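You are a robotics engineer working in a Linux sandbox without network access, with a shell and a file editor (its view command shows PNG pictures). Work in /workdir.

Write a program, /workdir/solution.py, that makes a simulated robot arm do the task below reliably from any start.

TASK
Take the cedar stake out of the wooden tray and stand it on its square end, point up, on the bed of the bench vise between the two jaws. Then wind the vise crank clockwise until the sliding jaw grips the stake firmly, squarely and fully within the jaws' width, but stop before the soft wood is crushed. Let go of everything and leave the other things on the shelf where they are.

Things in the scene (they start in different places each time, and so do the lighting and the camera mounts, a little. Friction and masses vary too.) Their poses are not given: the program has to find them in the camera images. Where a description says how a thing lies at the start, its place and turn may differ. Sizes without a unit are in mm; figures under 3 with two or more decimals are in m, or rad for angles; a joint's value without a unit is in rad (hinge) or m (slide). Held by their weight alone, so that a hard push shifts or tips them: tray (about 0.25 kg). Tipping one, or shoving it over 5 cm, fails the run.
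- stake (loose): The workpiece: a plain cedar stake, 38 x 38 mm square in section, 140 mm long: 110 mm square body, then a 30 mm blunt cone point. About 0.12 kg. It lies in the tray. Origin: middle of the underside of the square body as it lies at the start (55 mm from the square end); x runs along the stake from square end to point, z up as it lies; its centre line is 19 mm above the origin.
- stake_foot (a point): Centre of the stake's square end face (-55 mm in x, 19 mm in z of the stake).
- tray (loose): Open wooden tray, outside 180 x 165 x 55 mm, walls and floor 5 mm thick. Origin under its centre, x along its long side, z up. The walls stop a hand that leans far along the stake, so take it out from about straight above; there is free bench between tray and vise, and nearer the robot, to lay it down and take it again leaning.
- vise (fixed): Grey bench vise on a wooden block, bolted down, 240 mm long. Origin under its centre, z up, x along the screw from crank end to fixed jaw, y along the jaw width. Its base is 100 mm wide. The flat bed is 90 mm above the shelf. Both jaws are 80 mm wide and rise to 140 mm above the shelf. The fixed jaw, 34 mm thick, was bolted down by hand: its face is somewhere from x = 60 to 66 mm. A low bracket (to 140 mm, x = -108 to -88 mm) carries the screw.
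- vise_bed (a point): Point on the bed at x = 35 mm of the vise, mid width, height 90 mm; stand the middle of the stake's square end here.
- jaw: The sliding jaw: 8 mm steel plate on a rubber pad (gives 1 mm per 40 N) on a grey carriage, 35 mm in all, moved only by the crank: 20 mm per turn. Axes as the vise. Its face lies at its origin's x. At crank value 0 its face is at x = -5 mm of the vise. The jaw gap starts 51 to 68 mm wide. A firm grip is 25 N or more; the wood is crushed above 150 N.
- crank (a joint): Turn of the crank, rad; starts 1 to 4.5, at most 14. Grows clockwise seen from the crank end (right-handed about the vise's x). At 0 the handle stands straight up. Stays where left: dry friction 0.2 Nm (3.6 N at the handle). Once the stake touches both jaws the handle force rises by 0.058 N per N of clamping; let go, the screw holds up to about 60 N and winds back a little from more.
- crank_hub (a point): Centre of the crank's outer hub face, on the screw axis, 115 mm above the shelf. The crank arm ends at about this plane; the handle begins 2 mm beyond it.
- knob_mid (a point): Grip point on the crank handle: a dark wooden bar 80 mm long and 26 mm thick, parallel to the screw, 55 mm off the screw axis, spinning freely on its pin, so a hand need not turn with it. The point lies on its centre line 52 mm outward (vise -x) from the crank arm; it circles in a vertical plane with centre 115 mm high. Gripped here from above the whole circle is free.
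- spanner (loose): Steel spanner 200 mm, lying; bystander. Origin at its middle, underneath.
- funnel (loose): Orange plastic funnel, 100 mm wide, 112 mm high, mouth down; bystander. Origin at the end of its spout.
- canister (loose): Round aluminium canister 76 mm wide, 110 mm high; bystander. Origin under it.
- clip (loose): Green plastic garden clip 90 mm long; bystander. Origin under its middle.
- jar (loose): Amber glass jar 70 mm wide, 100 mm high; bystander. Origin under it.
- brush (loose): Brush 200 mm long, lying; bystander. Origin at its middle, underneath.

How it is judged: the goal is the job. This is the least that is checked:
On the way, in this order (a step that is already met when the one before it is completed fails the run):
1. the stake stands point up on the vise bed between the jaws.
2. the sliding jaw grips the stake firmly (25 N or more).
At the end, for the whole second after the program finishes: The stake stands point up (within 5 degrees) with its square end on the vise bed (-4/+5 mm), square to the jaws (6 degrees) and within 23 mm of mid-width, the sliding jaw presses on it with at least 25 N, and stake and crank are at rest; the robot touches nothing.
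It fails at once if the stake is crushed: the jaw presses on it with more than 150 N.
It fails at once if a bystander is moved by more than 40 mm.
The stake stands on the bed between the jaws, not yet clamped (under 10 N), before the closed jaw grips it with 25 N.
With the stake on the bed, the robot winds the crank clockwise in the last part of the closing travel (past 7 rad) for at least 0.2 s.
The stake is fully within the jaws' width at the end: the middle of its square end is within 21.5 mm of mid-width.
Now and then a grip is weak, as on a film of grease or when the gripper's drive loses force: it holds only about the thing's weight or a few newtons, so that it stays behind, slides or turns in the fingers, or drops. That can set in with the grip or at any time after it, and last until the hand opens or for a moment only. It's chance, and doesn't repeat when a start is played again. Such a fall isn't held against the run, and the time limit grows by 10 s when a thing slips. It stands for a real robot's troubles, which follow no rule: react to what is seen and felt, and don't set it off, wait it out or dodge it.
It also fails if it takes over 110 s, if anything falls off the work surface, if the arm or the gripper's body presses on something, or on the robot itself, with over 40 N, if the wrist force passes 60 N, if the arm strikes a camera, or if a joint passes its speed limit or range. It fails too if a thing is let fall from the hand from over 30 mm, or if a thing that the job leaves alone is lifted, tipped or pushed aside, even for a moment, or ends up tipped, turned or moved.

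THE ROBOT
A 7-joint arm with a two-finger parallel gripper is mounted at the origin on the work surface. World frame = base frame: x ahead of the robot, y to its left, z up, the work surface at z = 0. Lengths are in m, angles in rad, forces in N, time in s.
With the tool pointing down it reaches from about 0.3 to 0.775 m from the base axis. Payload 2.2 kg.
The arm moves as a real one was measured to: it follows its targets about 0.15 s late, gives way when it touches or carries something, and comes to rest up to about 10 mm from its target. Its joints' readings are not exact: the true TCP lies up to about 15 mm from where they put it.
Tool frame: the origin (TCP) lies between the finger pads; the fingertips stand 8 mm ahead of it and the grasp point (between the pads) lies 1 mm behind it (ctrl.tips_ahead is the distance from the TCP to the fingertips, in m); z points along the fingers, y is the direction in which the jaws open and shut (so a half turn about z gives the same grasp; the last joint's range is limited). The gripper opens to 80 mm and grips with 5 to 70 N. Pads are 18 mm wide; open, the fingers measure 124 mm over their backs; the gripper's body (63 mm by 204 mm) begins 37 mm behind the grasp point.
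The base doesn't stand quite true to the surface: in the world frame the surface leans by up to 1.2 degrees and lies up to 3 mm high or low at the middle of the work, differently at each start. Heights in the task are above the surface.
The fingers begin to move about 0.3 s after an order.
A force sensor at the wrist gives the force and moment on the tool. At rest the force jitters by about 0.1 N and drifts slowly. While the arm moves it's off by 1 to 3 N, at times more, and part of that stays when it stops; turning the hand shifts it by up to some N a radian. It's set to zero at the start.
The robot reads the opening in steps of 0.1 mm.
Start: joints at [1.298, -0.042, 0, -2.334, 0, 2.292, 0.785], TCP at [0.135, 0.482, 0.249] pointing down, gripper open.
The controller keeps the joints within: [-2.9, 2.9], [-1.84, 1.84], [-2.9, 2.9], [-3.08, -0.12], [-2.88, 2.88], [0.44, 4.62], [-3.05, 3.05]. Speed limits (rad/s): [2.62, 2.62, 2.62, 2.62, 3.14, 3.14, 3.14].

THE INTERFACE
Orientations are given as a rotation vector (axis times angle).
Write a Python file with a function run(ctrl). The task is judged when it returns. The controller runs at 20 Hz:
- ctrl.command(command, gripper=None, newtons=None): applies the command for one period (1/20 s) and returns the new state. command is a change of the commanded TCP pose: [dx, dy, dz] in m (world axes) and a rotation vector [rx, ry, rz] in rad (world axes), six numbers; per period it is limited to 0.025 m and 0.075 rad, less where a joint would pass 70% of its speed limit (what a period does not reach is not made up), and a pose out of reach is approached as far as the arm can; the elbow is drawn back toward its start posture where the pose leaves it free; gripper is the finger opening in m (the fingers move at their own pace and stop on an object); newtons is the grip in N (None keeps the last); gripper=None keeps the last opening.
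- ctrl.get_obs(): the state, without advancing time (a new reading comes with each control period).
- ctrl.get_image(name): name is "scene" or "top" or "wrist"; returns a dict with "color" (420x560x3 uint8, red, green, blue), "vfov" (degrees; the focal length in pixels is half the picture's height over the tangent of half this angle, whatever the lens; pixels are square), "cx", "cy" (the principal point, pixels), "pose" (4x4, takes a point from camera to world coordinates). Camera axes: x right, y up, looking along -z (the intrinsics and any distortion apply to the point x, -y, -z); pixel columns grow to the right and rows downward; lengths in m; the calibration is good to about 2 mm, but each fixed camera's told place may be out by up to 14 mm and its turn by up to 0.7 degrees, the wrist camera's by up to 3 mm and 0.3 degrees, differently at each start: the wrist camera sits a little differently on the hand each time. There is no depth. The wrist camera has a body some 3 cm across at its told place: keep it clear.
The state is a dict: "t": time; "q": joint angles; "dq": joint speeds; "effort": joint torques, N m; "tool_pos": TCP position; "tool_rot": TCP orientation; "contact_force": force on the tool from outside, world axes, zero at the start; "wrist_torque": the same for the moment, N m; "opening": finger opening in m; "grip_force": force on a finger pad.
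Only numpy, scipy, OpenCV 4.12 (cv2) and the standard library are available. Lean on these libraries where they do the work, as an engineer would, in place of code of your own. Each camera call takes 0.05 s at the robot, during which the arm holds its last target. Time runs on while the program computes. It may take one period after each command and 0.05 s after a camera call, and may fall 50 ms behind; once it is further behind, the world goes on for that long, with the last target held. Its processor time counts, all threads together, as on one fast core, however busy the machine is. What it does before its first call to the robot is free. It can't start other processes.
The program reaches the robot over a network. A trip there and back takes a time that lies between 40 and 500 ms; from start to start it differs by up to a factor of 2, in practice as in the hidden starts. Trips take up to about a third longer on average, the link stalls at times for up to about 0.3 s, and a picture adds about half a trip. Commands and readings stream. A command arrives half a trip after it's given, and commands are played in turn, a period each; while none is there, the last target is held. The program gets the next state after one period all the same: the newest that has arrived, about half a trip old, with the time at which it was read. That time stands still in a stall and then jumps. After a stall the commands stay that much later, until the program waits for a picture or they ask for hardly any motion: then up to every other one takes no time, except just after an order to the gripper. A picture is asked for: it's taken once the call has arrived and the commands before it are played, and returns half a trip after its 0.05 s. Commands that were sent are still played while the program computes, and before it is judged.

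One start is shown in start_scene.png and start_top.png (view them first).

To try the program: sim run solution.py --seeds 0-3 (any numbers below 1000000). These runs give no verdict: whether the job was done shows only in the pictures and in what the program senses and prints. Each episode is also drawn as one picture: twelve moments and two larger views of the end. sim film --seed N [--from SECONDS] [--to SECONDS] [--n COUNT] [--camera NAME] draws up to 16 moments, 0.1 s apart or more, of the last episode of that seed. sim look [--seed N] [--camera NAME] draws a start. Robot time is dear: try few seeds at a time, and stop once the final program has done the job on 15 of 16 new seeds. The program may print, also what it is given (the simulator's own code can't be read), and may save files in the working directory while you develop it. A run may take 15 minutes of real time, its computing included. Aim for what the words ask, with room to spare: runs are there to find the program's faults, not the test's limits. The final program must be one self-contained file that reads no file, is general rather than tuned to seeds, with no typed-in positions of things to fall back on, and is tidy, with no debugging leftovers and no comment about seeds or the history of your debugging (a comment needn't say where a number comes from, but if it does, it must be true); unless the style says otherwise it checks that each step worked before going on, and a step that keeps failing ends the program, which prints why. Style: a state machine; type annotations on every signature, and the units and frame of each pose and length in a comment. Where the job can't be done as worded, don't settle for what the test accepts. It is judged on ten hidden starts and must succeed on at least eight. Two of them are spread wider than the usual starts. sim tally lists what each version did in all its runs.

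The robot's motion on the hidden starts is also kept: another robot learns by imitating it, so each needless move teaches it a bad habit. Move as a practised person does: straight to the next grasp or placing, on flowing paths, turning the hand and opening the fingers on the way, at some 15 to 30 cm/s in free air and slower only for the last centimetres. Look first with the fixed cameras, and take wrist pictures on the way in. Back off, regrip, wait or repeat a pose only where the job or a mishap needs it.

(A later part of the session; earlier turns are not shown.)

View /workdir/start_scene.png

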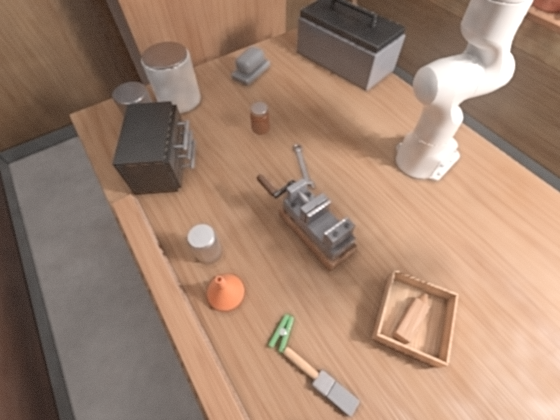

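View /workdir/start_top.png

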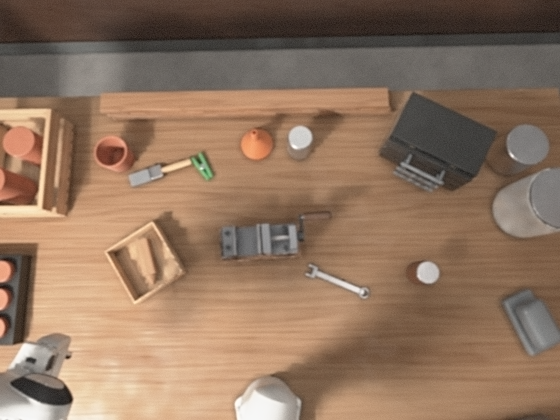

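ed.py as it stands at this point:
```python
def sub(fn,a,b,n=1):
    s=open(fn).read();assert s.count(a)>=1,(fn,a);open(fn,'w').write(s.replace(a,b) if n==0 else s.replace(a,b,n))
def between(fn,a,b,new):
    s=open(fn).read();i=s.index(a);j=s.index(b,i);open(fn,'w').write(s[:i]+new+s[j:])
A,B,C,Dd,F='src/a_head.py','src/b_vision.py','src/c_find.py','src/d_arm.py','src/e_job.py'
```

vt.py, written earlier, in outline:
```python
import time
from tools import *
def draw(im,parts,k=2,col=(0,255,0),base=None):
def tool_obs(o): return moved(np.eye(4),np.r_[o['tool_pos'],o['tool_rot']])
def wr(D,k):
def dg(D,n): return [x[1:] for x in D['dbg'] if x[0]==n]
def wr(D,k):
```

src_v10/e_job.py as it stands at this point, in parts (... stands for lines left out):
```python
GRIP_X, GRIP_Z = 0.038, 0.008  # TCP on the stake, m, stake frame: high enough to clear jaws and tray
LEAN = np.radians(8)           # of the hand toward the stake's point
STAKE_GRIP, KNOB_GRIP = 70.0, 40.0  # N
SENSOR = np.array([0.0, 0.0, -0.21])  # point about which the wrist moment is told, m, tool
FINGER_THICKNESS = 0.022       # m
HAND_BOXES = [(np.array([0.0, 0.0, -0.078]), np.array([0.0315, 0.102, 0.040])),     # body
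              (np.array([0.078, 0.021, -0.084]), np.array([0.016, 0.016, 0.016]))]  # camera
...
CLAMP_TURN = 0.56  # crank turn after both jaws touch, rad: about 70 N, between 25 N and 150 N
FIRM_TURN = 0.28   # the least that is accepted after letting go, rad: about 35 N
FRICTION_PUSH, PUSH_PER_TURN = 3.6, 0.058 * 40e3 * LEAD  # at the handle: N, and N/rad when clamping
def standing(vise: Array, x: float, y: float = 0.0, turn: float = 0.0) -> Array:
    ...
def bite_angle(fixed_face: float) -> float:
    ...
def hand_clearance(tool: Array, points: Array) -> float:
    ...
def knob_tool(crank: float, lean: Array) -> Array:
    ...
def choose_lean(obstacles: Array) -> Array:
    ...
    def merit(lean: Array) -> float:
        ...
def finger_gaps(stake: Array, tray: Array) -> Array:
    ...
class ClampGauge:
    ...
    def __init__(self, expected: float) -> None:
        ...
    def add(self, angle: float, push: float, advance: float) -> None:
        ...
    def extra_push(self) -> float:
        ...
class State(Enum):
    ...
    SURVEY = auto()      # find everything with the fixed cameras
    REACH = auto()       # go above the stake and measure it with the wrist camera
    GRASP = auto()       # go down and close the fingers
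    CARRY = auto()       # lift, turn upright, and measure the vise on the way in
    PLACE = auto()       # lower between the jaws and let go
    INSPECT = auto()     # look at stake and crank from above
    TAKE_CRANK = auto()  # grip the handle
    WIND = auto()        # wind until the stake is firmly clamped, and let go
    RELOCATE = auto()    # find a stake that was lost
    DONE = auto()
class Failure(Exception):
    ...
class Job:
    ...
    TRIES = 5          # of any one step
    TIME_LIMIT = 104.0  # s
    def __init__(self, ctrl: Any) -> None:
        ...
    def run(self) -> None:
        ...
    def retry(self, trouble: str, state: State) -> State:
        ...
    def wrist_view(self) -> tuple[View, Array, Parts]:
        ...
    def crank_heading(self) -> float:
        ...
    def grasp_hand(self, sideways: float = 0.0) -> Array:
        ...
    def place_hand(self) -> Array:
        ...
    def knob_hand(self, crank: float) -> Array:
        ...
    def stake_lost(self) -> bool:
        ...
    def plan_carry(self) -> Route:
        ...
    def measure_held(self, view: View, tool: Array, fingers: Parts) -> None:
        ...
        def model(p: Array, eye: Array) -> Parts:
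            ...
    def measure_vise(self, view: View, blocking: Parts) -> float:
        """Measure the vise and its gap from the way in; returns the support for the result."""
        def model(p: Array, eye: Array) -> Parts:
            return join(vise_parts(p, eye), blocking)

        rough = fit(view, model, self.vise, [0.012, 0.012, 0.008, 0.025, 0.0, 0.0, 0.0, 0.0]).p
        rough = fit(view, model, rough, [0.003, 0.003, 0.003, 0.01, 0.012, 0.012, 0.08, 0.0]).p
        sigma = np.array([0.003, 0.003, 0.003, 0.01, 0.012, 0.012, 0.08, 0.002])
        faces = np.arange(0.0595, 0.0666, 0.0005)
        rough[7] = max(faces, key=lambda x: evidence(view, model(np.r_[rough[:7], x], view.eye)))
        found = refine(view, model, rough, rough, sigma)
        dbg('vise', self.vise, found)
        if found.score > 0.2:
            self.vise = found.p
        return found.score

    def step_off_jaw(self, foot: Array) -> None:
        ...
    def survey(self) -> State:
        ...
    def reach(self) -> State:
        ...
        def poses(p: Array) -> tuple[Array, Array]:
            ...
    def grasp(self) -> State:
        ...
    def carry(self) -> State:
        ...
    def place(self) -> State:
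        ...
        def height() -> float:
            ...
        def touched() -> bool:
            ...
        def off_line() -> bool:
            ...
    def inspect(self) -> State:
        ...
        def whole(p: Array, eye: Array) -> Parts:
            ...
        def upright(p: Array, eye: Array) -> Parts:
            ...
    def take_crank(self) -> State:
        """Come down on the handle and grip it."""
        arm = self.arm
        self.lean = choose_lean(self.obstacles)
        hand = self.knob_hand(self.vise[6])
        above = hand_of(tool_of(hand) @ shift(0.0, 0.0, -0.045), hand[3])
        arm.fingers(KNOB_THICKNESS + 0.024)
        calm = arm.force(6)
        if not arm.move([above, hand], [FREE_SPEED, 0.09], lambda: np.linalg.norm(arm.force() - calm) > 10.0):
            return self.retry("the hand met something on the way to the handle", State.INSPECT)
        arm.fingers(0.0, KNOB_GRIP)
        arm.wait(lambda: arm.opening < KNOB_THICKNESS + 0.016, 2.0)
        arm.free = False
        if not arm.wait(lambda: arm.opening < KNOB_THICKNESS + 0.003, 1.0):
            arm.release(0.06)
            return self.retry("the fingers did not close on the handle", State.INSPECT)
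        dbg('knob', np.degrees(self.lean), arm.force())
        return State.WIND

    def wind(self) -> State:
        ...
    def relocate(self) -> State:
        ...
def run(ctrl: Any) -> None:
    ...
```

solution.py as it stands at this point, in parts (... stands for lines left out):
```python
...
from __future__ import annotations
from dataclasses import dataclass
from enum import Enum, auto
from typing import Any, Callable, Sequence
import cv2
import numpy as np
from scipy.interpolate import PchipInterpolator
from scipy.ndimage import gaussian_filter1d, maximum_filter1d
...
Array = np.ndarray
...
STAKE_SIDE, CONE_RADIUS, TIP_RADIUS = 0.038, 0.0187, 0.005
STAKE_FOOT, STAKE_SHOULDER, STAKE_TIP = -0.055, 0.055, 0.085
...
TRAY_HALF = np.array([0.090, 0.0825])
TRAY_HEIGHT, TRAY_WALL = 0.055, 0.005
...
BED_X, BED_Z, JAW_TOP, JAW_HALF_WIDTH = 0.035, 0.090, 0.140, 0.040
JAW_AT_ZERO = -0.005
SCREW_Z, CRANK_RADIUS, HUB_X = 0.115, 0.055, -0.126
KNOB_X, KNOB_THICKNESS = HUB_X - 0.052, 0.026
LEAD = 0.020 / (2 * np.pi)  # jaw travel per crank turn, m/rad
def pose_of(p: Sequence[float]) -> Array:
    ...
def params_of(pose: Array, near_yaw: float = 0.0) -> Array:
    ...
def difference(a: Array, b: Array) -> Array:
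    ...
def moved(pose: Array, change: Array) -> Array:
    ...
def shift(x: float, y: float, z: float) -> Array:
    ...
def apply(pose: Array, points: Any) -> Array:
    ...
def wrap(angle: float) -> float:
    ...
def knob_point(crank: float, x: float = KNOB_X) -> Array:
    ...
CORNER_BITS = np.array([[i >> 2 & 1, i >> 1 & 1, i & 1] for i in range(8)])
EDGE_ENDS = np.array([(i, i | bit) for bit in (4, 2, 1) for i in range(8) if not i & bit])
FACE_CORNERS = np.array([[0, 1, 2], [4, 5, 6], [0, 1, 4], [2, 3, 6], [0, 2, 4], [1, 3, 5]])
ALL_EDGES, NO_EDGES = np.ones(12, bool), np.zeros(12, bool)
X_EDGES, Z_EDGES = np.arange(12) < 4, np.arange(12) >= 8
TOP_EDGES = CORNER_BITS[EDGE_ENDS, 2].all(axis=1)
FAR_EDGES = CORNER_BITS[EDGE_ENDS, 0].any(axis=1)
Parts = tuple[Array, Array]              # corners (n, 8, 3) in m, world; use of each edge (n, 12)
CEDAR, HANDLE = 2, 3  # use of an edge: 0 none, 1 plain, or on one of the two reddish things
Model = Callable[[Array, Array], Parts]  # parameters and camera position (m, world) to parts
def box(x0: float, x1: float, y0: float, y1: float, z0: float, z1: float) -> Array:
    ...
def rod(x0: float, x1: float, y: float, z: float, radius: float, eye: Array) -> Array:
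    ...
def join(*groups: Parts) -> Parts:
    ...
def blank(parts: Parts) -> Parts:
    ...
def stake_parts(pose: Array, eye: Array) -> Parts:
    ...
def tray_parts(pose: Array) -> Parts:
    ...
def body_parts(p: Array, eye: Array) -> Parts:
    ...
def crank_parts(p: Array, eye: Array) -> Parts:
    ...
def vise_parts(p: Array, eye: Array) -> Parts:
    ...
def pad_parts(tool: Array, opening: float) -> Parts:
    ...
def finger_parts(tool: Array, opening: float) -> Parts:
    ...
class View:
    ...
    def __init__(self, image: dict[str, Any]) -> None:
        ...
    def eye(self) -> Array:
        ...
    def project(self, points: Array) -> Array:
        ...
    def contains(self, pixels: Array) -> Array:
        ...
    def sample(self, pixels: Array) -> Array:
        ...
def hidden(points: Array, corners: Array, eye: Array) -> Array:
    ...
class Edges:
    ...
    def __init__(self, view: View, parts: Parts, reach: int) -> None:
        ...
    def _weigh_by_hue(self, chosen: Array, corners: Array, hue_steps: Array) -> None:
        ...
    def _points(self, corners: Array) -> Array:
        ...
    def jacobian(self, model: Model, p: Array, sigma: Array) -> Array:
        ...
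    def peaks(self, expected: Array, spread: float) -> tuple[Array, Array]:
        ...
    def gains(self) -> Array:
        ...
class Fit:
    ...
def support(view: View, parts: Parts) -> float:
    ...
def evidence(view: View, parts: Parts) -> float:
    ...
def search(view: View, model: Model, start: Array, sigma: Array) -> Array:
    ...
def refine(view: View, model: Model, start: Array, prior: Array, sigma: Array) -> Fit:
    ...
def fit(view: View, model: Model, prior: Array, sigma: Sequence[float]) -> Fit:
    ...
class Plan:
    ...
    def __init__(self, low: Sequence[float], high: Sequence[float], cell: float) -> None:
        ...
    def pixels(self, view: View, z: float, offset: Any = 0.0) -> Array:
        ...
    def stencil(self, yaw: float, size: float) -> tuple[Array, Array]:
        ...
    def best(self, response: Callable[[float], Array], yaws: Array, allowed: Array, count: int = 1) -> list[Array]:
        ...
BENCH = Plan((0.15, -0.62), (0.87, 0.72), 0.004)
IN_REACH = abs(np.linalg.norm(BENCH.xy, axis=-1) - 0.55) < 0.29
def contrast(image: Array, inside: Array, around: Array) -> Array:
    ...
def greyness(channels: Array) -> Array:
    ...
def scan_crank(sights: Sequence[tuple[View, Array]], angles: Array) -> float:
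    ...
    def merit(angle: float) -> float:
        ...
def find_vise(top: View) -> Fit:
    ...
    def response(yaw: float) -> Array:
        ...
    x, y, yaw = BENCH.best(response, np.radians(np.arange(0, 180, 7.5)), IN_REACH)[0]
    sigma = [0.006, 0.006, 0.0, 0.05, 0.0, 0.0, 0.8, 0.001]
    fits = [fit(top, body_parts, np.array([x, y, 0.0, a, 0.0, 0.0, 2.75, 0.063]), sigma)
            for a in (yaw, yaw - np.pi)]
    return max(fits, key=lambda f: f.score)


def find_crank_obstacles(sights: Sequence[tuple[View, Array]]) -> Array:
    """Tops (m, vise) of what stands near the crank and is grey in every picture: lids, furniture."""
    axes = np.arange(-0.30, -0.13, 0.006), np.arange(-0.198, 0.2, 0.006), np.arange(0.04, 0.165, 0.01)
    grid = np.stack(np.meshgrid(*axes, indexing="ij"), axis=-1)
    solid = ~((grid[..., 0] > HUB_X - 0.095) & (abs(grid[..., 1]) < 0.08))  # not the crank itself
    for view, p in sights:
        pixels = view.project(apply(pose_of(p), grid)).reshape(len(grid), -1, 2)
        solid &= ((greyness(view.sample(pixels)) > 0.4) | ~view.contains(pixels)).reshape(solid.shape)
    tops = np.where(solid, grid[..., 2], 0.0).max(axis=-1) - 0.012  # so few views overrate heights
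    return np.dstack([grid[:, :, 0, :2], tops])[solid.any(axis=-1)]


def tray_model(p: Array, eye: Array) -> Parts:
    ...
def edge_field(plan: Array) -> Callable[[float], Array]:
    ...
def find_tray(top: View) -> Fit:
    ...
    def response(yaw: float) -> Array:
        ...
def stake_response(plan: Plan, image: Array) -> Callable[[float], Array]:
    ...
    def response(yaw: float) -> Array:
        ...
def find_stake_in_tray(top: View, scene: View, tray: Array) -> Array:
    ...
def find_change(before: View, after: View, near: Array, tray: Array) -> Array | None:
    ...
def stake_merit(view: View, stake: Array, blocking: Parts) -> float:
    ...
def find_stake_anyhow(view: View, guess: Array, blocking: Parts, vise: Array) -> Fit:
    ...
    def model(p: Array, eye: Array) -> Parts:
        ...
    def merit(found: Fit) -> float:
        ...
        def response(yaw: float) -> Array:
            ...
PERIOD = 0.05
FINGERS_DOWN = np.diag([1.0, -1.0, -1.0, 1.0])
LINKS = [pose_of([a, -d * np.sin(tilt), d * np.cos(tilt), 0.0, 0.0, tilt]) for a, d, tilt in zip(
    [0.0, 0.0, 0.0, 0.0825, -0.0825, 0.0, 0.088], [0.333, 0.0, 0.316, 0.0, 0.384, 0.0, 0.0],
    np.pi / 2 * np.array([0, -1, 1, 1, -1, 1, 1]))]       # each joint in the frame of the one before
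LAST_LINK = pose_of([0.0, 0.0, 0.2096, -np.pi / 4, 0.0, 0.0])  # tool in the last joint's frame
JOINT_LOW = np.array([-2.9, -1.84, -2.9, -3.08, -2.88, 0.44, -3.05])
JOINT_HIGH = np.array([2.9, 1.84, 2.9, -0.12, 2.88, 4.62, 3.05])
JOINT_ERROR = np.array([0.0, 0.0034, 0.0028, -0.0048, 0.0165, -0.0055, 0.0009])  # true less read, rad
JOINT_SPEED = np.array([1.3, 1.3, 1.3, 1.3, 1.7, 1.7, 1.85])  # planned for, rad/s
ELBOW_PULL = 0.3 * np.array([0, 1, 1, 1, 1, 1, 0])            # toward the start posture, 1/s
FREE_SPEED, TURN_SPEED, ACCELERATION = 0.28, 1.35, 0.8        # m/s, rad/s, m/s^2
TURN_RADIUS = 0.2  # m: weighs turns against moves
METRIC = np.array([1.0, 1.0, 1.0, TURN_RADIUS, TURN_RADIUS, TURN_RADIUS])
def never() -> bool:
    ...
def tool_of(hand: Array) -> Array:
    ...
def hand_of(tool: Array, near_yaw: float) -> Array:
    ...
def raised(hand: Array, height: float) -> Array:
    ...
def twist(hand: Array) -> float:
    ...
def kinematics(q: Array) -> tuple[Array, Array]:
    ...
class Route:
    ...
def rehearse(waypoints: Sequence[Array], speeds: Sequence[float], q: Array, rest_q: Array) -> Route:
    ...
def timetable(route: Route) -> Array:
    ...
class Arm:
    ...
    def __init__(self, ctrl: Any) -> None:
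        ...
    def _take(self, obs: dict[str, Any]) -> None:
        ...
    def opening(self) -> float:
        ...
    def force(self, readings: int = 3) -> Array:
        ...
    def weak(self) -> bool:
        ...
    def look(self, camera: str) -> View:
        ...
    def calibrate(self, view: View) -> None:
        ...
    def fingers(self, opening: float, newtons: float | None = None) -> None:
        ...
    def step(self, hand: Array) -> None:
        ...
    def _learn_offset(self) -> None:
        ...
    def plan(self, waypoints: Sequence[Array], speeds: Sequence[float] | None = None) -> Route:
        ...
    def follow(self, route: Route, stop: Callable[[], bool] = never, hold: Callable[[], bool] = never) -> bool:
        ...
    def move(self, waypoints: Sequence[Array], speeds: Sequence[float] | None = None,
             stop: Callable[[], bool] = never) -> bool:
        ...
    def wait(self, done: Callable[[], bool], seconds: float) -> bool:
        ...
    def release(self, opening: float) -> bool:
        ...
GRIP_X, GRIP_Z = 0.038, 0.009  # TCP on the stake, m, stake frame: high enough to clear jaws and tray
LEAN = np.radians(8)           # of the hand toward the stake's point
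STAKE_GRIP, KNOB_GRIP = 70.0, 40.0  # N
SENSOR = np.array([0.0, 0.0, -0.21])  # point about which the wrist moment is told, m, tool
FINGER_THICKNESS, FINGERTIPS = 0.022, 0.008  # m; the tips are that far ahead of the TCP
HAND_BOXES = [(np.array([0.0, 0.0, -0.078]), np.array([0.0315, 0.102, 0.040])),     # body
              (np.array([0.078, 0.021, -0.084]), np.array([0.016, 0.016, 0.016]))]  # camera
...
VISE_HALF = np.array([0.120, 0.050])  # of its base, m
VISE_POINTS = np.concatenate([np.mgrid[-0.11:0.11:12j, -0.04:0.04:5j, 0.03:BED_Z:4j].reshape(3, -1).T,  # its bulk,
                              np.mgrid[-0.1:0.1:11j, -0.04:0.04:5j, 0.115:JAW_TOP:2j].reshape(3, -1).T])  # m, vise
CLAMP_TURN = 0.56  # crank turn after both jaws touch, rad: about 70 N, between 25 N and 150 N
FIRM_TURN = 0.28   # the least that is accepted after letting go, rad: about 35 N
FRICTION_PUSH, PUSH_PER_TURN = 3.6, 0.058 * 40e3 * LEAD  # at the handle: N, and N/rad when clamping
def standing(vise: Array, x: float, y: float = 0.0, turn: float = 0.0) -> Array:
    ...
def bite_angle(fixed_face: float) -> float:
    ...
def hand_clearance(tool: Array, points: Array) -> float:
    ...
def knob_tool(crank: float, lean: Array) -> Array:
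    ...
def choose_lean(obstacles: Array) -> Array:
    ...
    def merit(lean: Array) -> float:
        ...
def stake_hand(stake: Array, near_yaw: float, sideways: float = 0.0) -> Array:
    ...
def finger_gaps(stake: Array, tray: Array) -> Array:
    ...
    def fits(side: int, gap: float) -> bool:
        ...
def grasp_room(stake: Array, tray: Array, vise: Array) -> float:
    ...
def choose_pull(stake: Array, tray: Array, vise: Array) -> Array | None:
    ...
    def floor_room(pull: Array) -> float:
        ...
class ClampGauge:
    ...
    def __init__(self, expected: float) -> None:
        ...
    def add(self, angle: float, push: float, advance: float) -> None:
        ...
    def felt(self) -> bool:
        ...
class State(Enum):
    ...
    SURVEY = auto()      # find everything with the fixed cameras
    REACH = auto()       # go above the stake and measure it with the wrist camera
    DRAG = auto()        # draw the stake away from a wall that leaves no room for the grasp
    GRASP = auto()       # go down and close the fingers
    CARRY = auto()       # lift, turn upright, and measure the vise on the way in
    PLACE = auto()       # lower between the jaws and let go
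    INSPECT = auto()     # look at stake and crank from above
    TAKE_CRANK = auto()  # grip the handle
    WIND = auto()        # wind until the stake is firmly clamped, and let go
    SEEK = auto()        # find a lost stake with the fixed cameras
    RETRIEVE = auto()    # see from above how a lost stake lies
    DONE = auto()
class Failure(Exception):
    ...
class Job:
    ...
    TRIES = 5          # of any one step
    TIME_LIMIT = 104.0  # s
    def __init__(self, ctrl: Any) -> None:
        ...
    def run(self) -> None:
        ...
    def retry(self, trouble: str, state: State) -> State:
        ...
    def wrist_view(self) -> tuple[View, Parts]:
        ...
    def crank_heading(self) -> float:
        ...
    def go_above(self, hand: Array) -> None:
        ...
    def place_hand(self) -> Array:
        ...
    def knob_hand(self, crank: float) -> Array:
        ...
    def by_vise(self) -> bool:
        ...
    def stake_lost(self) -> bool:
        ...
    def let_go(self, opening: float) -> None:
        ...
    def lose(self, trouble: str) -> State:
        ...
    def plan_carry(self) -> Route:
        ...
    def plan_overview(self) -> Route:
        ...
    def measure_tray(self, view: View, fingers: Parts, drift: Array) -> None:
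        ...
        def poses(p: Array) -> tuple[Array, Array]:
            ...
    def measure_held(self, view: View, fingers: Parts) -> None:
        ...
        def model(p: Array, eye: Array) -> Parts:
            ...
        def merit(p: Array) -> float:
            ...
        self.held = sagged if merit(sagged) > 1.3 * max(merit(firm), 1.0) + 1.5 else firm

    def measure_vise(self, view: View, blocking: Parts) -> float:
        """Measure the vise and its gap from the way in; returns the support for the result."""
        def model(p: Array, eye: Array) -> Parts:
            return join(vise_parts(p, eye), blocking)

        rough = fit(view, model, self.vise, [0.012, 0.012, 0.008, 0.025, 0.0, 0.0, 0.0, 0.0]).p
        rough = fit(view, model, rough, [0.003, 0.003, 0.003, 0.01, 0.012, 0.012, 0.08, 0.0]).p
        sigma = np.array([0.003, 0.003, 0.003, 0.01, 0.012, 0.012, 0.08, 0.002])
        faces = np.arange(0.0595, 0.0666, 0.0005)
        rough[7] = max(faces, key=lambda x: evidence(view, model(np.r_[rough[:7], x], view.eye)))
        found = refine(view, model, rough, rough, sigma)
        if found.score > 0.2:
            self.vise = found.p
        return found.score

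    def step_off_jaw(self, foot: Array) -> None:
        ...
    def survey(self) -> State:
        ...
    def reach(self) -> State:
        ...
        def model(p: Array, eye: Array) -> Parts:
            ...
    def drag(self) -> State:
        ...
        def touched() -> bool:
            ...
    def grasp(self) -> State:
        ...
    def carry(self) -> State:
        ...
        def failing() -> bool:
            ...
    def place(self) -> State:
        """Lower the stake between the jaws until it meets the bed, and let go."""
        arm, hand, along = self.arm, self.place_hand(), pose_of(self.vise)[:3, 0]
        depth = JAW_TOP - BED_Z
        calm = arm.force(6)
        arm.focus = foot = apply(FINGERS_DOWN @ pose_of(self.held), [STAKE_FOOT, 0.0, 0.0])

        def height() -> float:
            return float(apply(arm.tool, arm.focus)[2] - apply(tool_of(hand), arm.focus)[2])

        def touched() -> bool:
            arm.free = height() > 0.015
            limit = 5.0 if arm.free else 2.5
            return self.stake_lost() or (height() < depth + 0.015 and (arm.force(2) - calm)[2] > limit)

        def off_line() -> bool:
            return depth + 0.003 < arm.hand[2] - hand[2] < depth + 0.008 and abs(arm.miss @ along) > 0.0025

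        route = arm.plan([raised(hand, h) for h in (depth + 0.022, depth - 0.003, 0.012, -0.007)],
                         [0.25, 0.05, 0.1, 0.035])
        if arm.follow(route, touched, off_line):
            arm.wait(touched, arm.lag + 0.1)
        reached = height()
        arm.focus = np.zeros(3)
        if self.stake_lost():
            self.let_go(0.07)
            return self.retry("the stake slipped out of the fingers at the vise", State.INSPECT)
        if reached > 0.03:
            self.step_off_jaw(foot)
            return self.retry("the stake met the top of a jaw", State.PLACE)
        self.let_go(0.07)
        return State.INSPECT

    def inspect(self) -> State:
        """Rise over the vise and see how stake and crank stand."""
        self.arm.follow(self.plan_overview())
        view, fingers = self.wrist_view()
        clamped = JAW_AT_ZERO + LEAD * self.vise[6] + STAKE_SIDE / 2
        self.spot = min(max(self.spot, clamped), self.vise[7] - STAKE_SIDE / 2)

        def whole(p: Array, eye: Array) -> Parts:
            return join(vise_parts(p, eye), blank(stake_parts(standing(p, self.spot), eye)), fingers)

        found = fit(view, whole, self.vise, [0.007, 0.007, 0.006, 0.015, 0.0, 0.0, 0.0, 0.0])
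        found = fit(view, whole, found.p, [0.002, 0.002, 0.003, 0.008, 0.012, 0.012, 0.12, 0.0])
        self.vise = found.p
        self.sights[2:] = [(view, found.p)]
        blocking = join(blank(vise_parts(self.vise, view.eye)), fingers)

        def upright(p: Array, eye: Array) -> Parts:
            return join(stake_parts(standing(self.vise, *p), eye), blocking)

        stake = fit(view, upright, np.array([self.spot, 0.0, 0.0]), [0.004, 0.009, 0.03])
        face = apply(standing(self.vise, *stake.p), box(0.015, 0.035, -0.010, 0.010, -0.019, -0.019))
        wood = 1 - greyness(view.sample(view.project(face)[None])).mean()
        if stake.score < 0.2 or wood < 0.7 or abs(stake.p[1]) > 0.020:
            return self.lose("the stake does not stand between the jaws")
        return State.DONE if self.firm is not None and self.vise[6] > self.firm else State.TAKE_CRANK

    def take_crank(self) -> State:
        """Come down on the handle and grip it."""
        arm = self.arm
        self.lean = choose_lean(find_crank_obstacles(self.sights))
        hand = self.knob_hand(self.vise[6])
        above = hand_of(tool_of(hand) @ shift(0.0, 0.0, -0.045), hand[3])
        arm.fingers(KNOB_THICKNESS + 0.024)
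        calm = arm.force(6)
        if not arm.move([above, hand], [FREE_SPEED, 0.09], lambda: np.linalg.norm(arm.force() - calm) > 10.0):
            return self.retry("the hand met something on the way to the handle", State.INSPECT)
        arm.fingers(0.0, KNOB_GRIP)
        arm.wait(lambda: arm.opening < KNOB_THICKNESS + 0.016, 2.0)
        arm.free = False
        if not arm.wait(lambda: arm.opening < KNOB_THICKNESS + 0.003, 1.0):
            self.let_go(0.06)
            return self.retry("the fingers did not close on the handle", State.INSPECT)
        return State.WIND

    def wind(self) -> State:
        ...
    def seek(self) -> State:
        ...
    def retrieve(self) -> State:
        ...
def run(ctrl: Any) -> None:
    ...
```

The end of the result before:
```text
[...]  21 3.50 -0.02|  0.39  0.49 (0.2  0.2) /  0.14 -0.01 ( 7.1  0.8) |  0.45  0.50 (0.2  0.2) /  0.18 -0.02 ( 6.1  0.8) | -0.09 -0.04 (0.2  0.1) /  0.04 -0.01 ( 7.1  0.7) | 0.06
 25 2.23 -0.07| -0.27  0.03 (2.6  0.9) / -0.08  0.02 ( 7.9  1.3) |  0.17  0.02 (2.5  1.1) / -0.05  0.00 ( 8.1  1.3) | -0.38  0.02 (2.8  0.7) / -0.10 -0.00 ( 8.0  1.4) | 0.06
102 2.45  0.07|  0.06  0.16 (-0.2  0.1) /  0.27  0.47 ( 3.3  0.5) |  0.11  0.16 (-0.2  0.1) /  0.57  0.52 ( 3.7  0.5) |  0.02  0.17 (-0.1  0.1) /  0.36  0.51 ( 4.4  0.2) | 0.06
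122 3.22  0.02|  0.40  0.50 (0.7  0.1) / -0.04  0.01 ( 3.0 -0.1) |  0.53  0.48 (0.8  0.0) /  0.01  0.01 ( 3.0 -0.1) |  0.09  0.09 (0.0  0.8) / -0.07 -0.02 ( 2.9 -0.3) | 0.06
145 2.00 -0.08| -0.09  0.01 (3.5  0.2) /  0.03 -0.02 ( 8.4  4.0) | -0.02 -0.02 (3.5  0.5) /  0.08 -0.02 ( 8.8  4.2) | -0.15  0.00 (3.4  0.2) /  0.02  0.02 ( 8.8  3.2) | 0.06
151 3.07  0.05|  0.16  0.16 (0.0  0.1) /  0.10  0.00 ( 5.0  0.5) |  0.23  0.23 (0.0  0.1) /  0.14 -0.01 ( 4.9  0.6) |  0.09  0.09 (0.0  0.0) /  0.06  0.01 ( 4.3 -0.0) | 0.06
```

```bash
cd /workdir && python3 - <<'E'
from ed import *
sub(C,'def find_crank_obstacles','''def fit_vise(view: View, start: Array, blocking: Parts, spread: float, trust_jaw: bool) -> Fit:
    """The vise in a wrist picture, within a few times `spread` (m) of its start parameters.

    The crank is looked for widely: around its former angle, or the one that the jaw's place tells.
    """
    def body(p: Array, eye: Array) -> Parts:
        return join(body_parts(p, eye), blocking)

    p = fit(view, body, start, [spread, spread, 0.008, 2 * spread, 0.0, 0.0, 0.2 * trust_jaw, 0.0]).p
    p = fit(view, body, p, [0.003, 0.003, 0.003, 0.01, 0.012, 0.012, 0.4 * trust_jaw, 0.0]).p
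    in_front = blank(body(p, view.eye))
    p[6] += max(np.arange(-1.0, 1.01, 0.05), key=lambda turn: evidence(
        view, join(in_front, crank_parts(np.r_[p[:6], p[6] + turn], view.eye))) - (turn / 0.4) ** 2)
    return fit(view, lambda p, eye: join(vise_parts(p, eye), blocking), p,
               [0.002, 0.002, 0.003, 0.008, 0.012, 0.012, 0.05, 0.0])


def find_crank_obstacles''')
between(F,"        rough = fit(view, model, self.vise,","        sigma = np.array","        rough = fit_vise(view, self.vise, blocking, 0.012, trust_jaw=False).p\n")
between(F,"\n        def whole(","        self.vise = found.p\n        self.sights","""        assumed = blank(stake_parts(standing(self.vise, self.spot), view.eye))
        found = fit_vise(view, self.vise, join(assumed, fingers), 0.007, trust_jaw=True)
        if found.score < 0.15:
            return self.retry("cannot make out the vise from above", State.INSPECT)
""")
between(F,"        calm = arm.force(6)\n        if not arm.move([above, hand]","        dbg('knob'",'''        calm = arm.force(6)

        def bumped() -> bool:
            return bool(np.linalg.norm(arm.force(2) - calm) > 8.0) and arm.opening > KNOB_THICKNESS + 0.020

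        if arm.move([above, hand], [FREE_SPEED, 0.09], bumped):
            arm.fingers(0.0, KNOB_GRIP)
            arm.wait(lambda: bumped() or arm.opening < KNOB_THICKNESS + 0.016, 2.0)
        arm.free = False
        if bumped() or not arm.wait(lambda: arm.opening < KNOB_THICKNESS + 0.003, 1.0):
            self.let_go(KNOB_THICKNESS + 0.030)
            return self.retry("the fingers did not get around the handle", State.INSPECT)
''')
E
cat > t37.py <<'E'
from vt import *
for s in list(range(22))+[25,102,122,145,151]:
    D=load(f'r_{s}');W=[x for x in D['im'] if x[1]=='wrist']
    k=[i for i,w in enumerate(W) if .036<w[3]['opening']<.04]
    if not k or not dg(D,'inspect'):continue
    k=k[-1];V0,(V1,_)=dg(D,'vise')[-1];H=dg(D,'held')[-1][1][0];I=dg(D,'inspect')[0][0][0];t=time.time()
    J=Job.__new__(Job);J.vise=V0.copy();im,v,tool,fp=wr(D,k);sc=J.measure_vise(v,blank(join(stake_parts(tool@FINGERS_DOWN@pose_of(H),v.eye),fp)));t=time.time()-t
    im,v,tool,fp=wr(D,k+1);f=fit_vise(v,J.vise,join(blank(stake_parts(standing(J.vise,.035),v.eye)),fp),.007,True)
    im,v,tool,fp=wr(D,-1);w=dg(D,'wound')[-1];I2=dg(D,'inspect')[-1][0][0];g=fit_vise(v,np.r_[f.p[:6],w[0],f.p[7]],join(blank(stake_parts(standing(f.p,.044),v.eye)),fp),.007,True)
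    print('%3d look'%s,((J.vise-V1)[[0,1,2,7]]*1e3).round(1),'%.2f s=%.2f bite-vis %.2f (was %.2f)'%(J.vise[6]-I[6],sc,w[3]-bite_angle(J.vise[7]),w[3]-w[2]),'over',((f.p-I)[:3]*1e3).round(1),'%.2f s=%.2f'%(f.p[6]-I[6],f.score),'end %.2f'%(g.p[6]-w[0]),round(t,2))
E
python3 t37.py
```

```text
  0 look [ 0.   0.2  0.2 -0.1] 0.00 s=0.38 bite-vis 0.13 (was 0.12) over [-0.1  0.4 -0.1] 0.00 s=0.36 end 0.07 0.11
  1 look [-0.  -0.9 -0.7  0.8] 0.03 s=0.40 bite-vis -0.20 (was 0.04) over [ 0.3 -1.   0.2] 0.00 s=0.37 end 0.07 0.11
  2 look [ 0.3  0.4  0.3 -0.1] 0.04 s=0.34 bite-vis 0.03 (was -0.00) over [-0.3  1.4 -0.5] -0.01 s=0.35 end 0.10 0.1
  3 look [ 0.2  0.   0.  -0. ] 0.02 s=0.39 bite-vis -0.03 (was -0.05) over [ 0.   0.9 -0.3] -0.01 s=0.35 end 0.08 0.1
  4 look [ 0.1  0.4  0.3 -0.1] 0.01 s=0.33 bite-vis 0.00 (was -0.02) over [-0.4  0.5  0. ] -0.00 s=0.34 end 0.07 0.11
  5 look [ 0.2  1.2  0.8 -0.3] 0.01 s=0.39 bite-vis -0.03 (was -0.11) over [ 0.   1.1 -0.1] -0.01 s=0.33 end 0.10 0.1
  6 look [-0.1 -1.7 -1.3  0.6] 0.02 s=0.35 bite-vis -0.03 (was 0.15) over [ 0.1  0.  -0.5] 0.01 s=0.32 end -0.09 0.1
  7 look [ 0.   0.4  0.3 -0.1] 0.01 s=0.38 bite-vis 0.01 (was -0.02) over [-0.5  0.9 -0.3] 0.03 s=0.37 end 0.08 0.1
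  8 look [ 1.1  7.6  6.4 -1.5] -0.03 s=0.34 bite-vis 0.33 (was -0.15) over [-0.3  2.2  0.5] -0.02 s=0.32 end 0.00 0.1
  9 look [-0.1 -0.2 -0.2  0. ] -0.03 s=0.37 bite-vis 0.06 (was 0.07) over [ 0.   0.2 -0.1] 0.00 s=0.36 end 0.06 0.1
 10 look [-0.   0.1  0.1 -0. ] 0.02 s=0.37 bite-vis -0.10 (was -0.10) over [-0.1  0.8 -0.2] 0.00 s=0.35 end 0.03 0.11
 11 look [ 0.1 -0.4 -0.3  0.1] 0.01 s=0.33 bite-vis 0.01 (was 0.04) over [-0.1  0.1 -0. ] -0.00 s=0.33 end 0.01 0.13
 12 look [ 0.2 -0.3 -0.2 -0.2] 0.01 s=0.40 bite-vis 0.06 (was -0.01) over [ 0.4  0.3 -0.1] -0.01 s=0.36 end -0.01 0.09
 13 look [0.  0.1 0.  0. ] 0.01 s=0.39 bite-vis -0.04 (was -0.04) over [-0.1 -0.1  0.1] -0.00 s=0.37 end 0.03 0.1
 15 look [ 0.   0.2  0.1 -0. ] -0.01 s=0.36 bite-vis 0.04 (was 0.04) over [-0.1  0.6 -0. ] 0.00 s=0.31 end 0.02 0.1
 16 look [-0.  -0.2 -0.1  0. ] -0.00 s=0.35 bite-vis 0.04 (was 0.04) over [-0.1 -0.3  0.3] -0.00 s=0.31 end -0.01 0.11
 17 look [ 0.1 -0.3 -0.2  0. ] -0.00 s=0.38 bite-vis 0.04 (was 0.05) over [-0.3  0.2  0.3] -0.03 s=0.35 end 0.04 0.11
 18 look [ 0.2 -0.1 -0.1  0. ] 0.01 s=0.37 bite-vis -0.12 (was -0.11) over [ 0.2  0.6 -0.4] -0.00 s=0.35 end 0.02 0.12
 19 look [ 0.1 -0.2 -0.   0. ] 0.00 s=0.34 bite-vis 0.08 (was 0.09) over [ 0.2  1.9 -0.9] -0.01 s=0.29 end 0.02 0.1
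 20 look [ 0.1 -0.2 -0.1  0. ] 0.00 s=0.39 bite-vis 0.02 (was 0.03) over [0.2 0.2 0.1] -0.00 s=0.35 end -0.02 0.12
 21 look [-0.  -0.1 -0.  -0.2] -0.01 s=0.32 bite-vis -0.05 (was -0.10) over [0.1 0.1 0.4] -0.00 s=0.32 end -0.03 0.1
 25 look [-7.6  0.3 -6.7  0.2] 0.02 s=0.40 bite-vis -0.02 (was 0.06) over [-0.3  9.3 -2.6] 0.00 s=0.37 end 0.06 0.1
102 look [-0.  -0.1 -0.1  0.2] 0.17 s=0.36 bite-vis -0.05 (was 0.00) over [ 1.   3.1 -3.5] 0.50 s=0.35 end 0.00 0.1
122 look [-0.1 -1.  -0.7  0. ] -0.01 s=0.36 bite-vis 0.03 (was 0.04) over [ 0.1  0.5 -0.2] 0.00 s=0.33 end 0.01 0.08
145 look [-0.2 -0.9 -0.7  0.2] 0.02 s=0.32 bite-vis -0.14 (was -0.08) over [ 0.3 -0.  -0.3] 0.01 s=0.32 end 0.06 0.1
151 look [ 0.2 -0.2 -0.1 -0.1] 0.08 s=0.37 bite-vis -0.09 (was -0.12) over [-0.2  0.8 -0.3] -0.00 s=0.33 end -0.03 0.09
```

```bash
cd /workdir && python3 - <<'E'
from ed import *
between(F,"        sigma = np.array([0.003, 0.003, 0.003, 0.01, 0.012, 0.012, 0.08, 0.002])","        dbg('vise'",'''        sigma = [0.004, 0.004, 0.004, 0.01, 0.01, 0.01, 0.05, 0.0008]
        found = max((fit(view, model, np.r_[rough[:7], face], sigma) for face in (0.0605, 0.062, 0.0635, 0.065)),
                    key=lambda f: evidence(view, model(f.p, view.eye)))
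        found = refine(view, model, found.p, found.p, np.r_[sigma[:7], 0.002])
''')
E
python3 t37.py | cut -c1-90
```

```text
  0 look [ 0.   0.2  0.1 -0. ] 0.00 s=0.38 bite-vis 0.12 (was 0.12) over [-0.1  0.5 -0.1] 
  1 look [ 0.  -1.2 -1.   1. ] 0.05 s=0.40 bite-vis -0.28 (was 0.04) over [ 0.5 -2.8  1. ]
  2 look [ 0.2  0.3  0.3 -0.1] 0.03 s=0.34 bite-vis 0.03 (was -0.00) over [-0.1  1.9 -0.7]
  3 look [ 0.3 -0.1 -0.1 -0. ] 0.03 s=0.39 bite-vis -0.04 (was -0.05) over [ 0.   1.  -0.3
  4 look [ 0.1  0.3  0.3 -0.1] 0.00 s=0.33 bite-vis 0.02 (was -0.02) over [-0.4  0.5  0. ]
  5 look [ 0.4  1.7  1.4 -0.4] 0.01 s=0.39 bite-vis 0.01 (was -0.11) over [-0.1  1.4 -0.1]
  6 look [-2.4 -6.3 -5.8  1.7] 0.03 s=0.36 bite-vis -0.37 (was 0.15) over [ 0.2 -1.5 -0.6]
  7 look [ 0.   0.9  0.6 -0.2] 0.01 s=0.38 bite-vis 0.04 (was -0.02) over [-0.6  1.  -0.2]
  8 look [ 0.5  4.9  3.9 -0.9] -0.03 s=0.34 bite-vis 0.12 (was -0.15) over [-0.3  1.2  0.4
  9 look [-0.  -0.7 -0.5 -0. ] -0.04 s=0.37 bite-vis 0.08 (was 0.07) over [0.  0.  0.1] 0.
 10 look [-0.  -0.8 -0.6  0.2] 0.02 s=0.37 bite-vis -0.16 (was -0.10) over [-0.1  0.6 -0.3
 11 look [ 0.1  0.7  0.6 -0.2] 0.01 s=0.33 bite-vis 0.09 (was 0.04) over [-0.1  0.5 -0.1] 
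 12 look [ 0.3 -0.8 -0.6 -0.1] 0.02 s=0.41 bite-vis 0.02 (was -0.01) over [ 0.4  0.1 -0.2]
 13 look [ 0.1  0.2  0.3 -0.1] 0.01 s=0.39 bite-vis 0.01 (was -0.04) over [-0.3  0.1  0.1]
 15 look [ 0.  0.  0. -0.] -0.01 s=0.36 bite-vis 0.04 (was 0.04) over [-0.   1.  -0.3] 0.0
 16 look [-0.2 -0.6 -0.6  0.1] -0.00 s=0.36 bite-vis 0.01 (was 0.04) over [-0.1 -0.4  0.4]
 17 look [ 0.1 -0.2 -0.2  0.1] -0.00 s=0.38 bite-vis 0.00 (was 0.05) over [-0.3  0.1  0.3]
 18 look [ 0.2 -0.   0.1 -0.1] 0.01 s=0.37 bite-vis -0.08 (was -0.11) over [ 0.2  1.5 -0.8
 19 look [ 0.2 -0.2 -0.1  0.1] 0.00 s=0.34 bite-vis 0.06 (was 0.09) over [ 0.2  2.  -0.9] 
 20 look [ 0.1 -0.2 -0.1 -0. ] 0.00 s=0.39 bite-vis 0.04 (was 0.03) over [0.2 0.2 0.1] -0.
 21 look [-0.1  0.4  0.4 -0.4] -0.02 s=0.32 bite-vis 0.02 (was -0.10) over [0.3 0.3 0.6] -
 25 look [-7.5  0.2 -6.8  0.3] 0.02 s=0.40 bite-vis -0.04 (was 0.06) over [-0.3  9.1 -2.6]
102 look [-0.  -0.3 -0.2  0.2] 0.16 s=0.36 bite-vis -0.05 (was 0.00) over [ 1.1  3.  -3.6]
122 look [-0.2 -1.3 -0.9  0.1] -0.00 s=0.36 bite-vis 0.01 (was 0.04) over [-0.1  0.3 -0.2]
145 look [-0.2 -1.5 -1.3  0.4] 0.02 s=0.31 bite-vis -0.21 (was -0.08) over [ 0.2 -0.2 -0.3
151 look [ 0.3 -0.1  0.1 -0.3] 0.05 s=0.37 bite-vis -0.02 (was -0.12) over [-0.4  0.6 -0.1
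```

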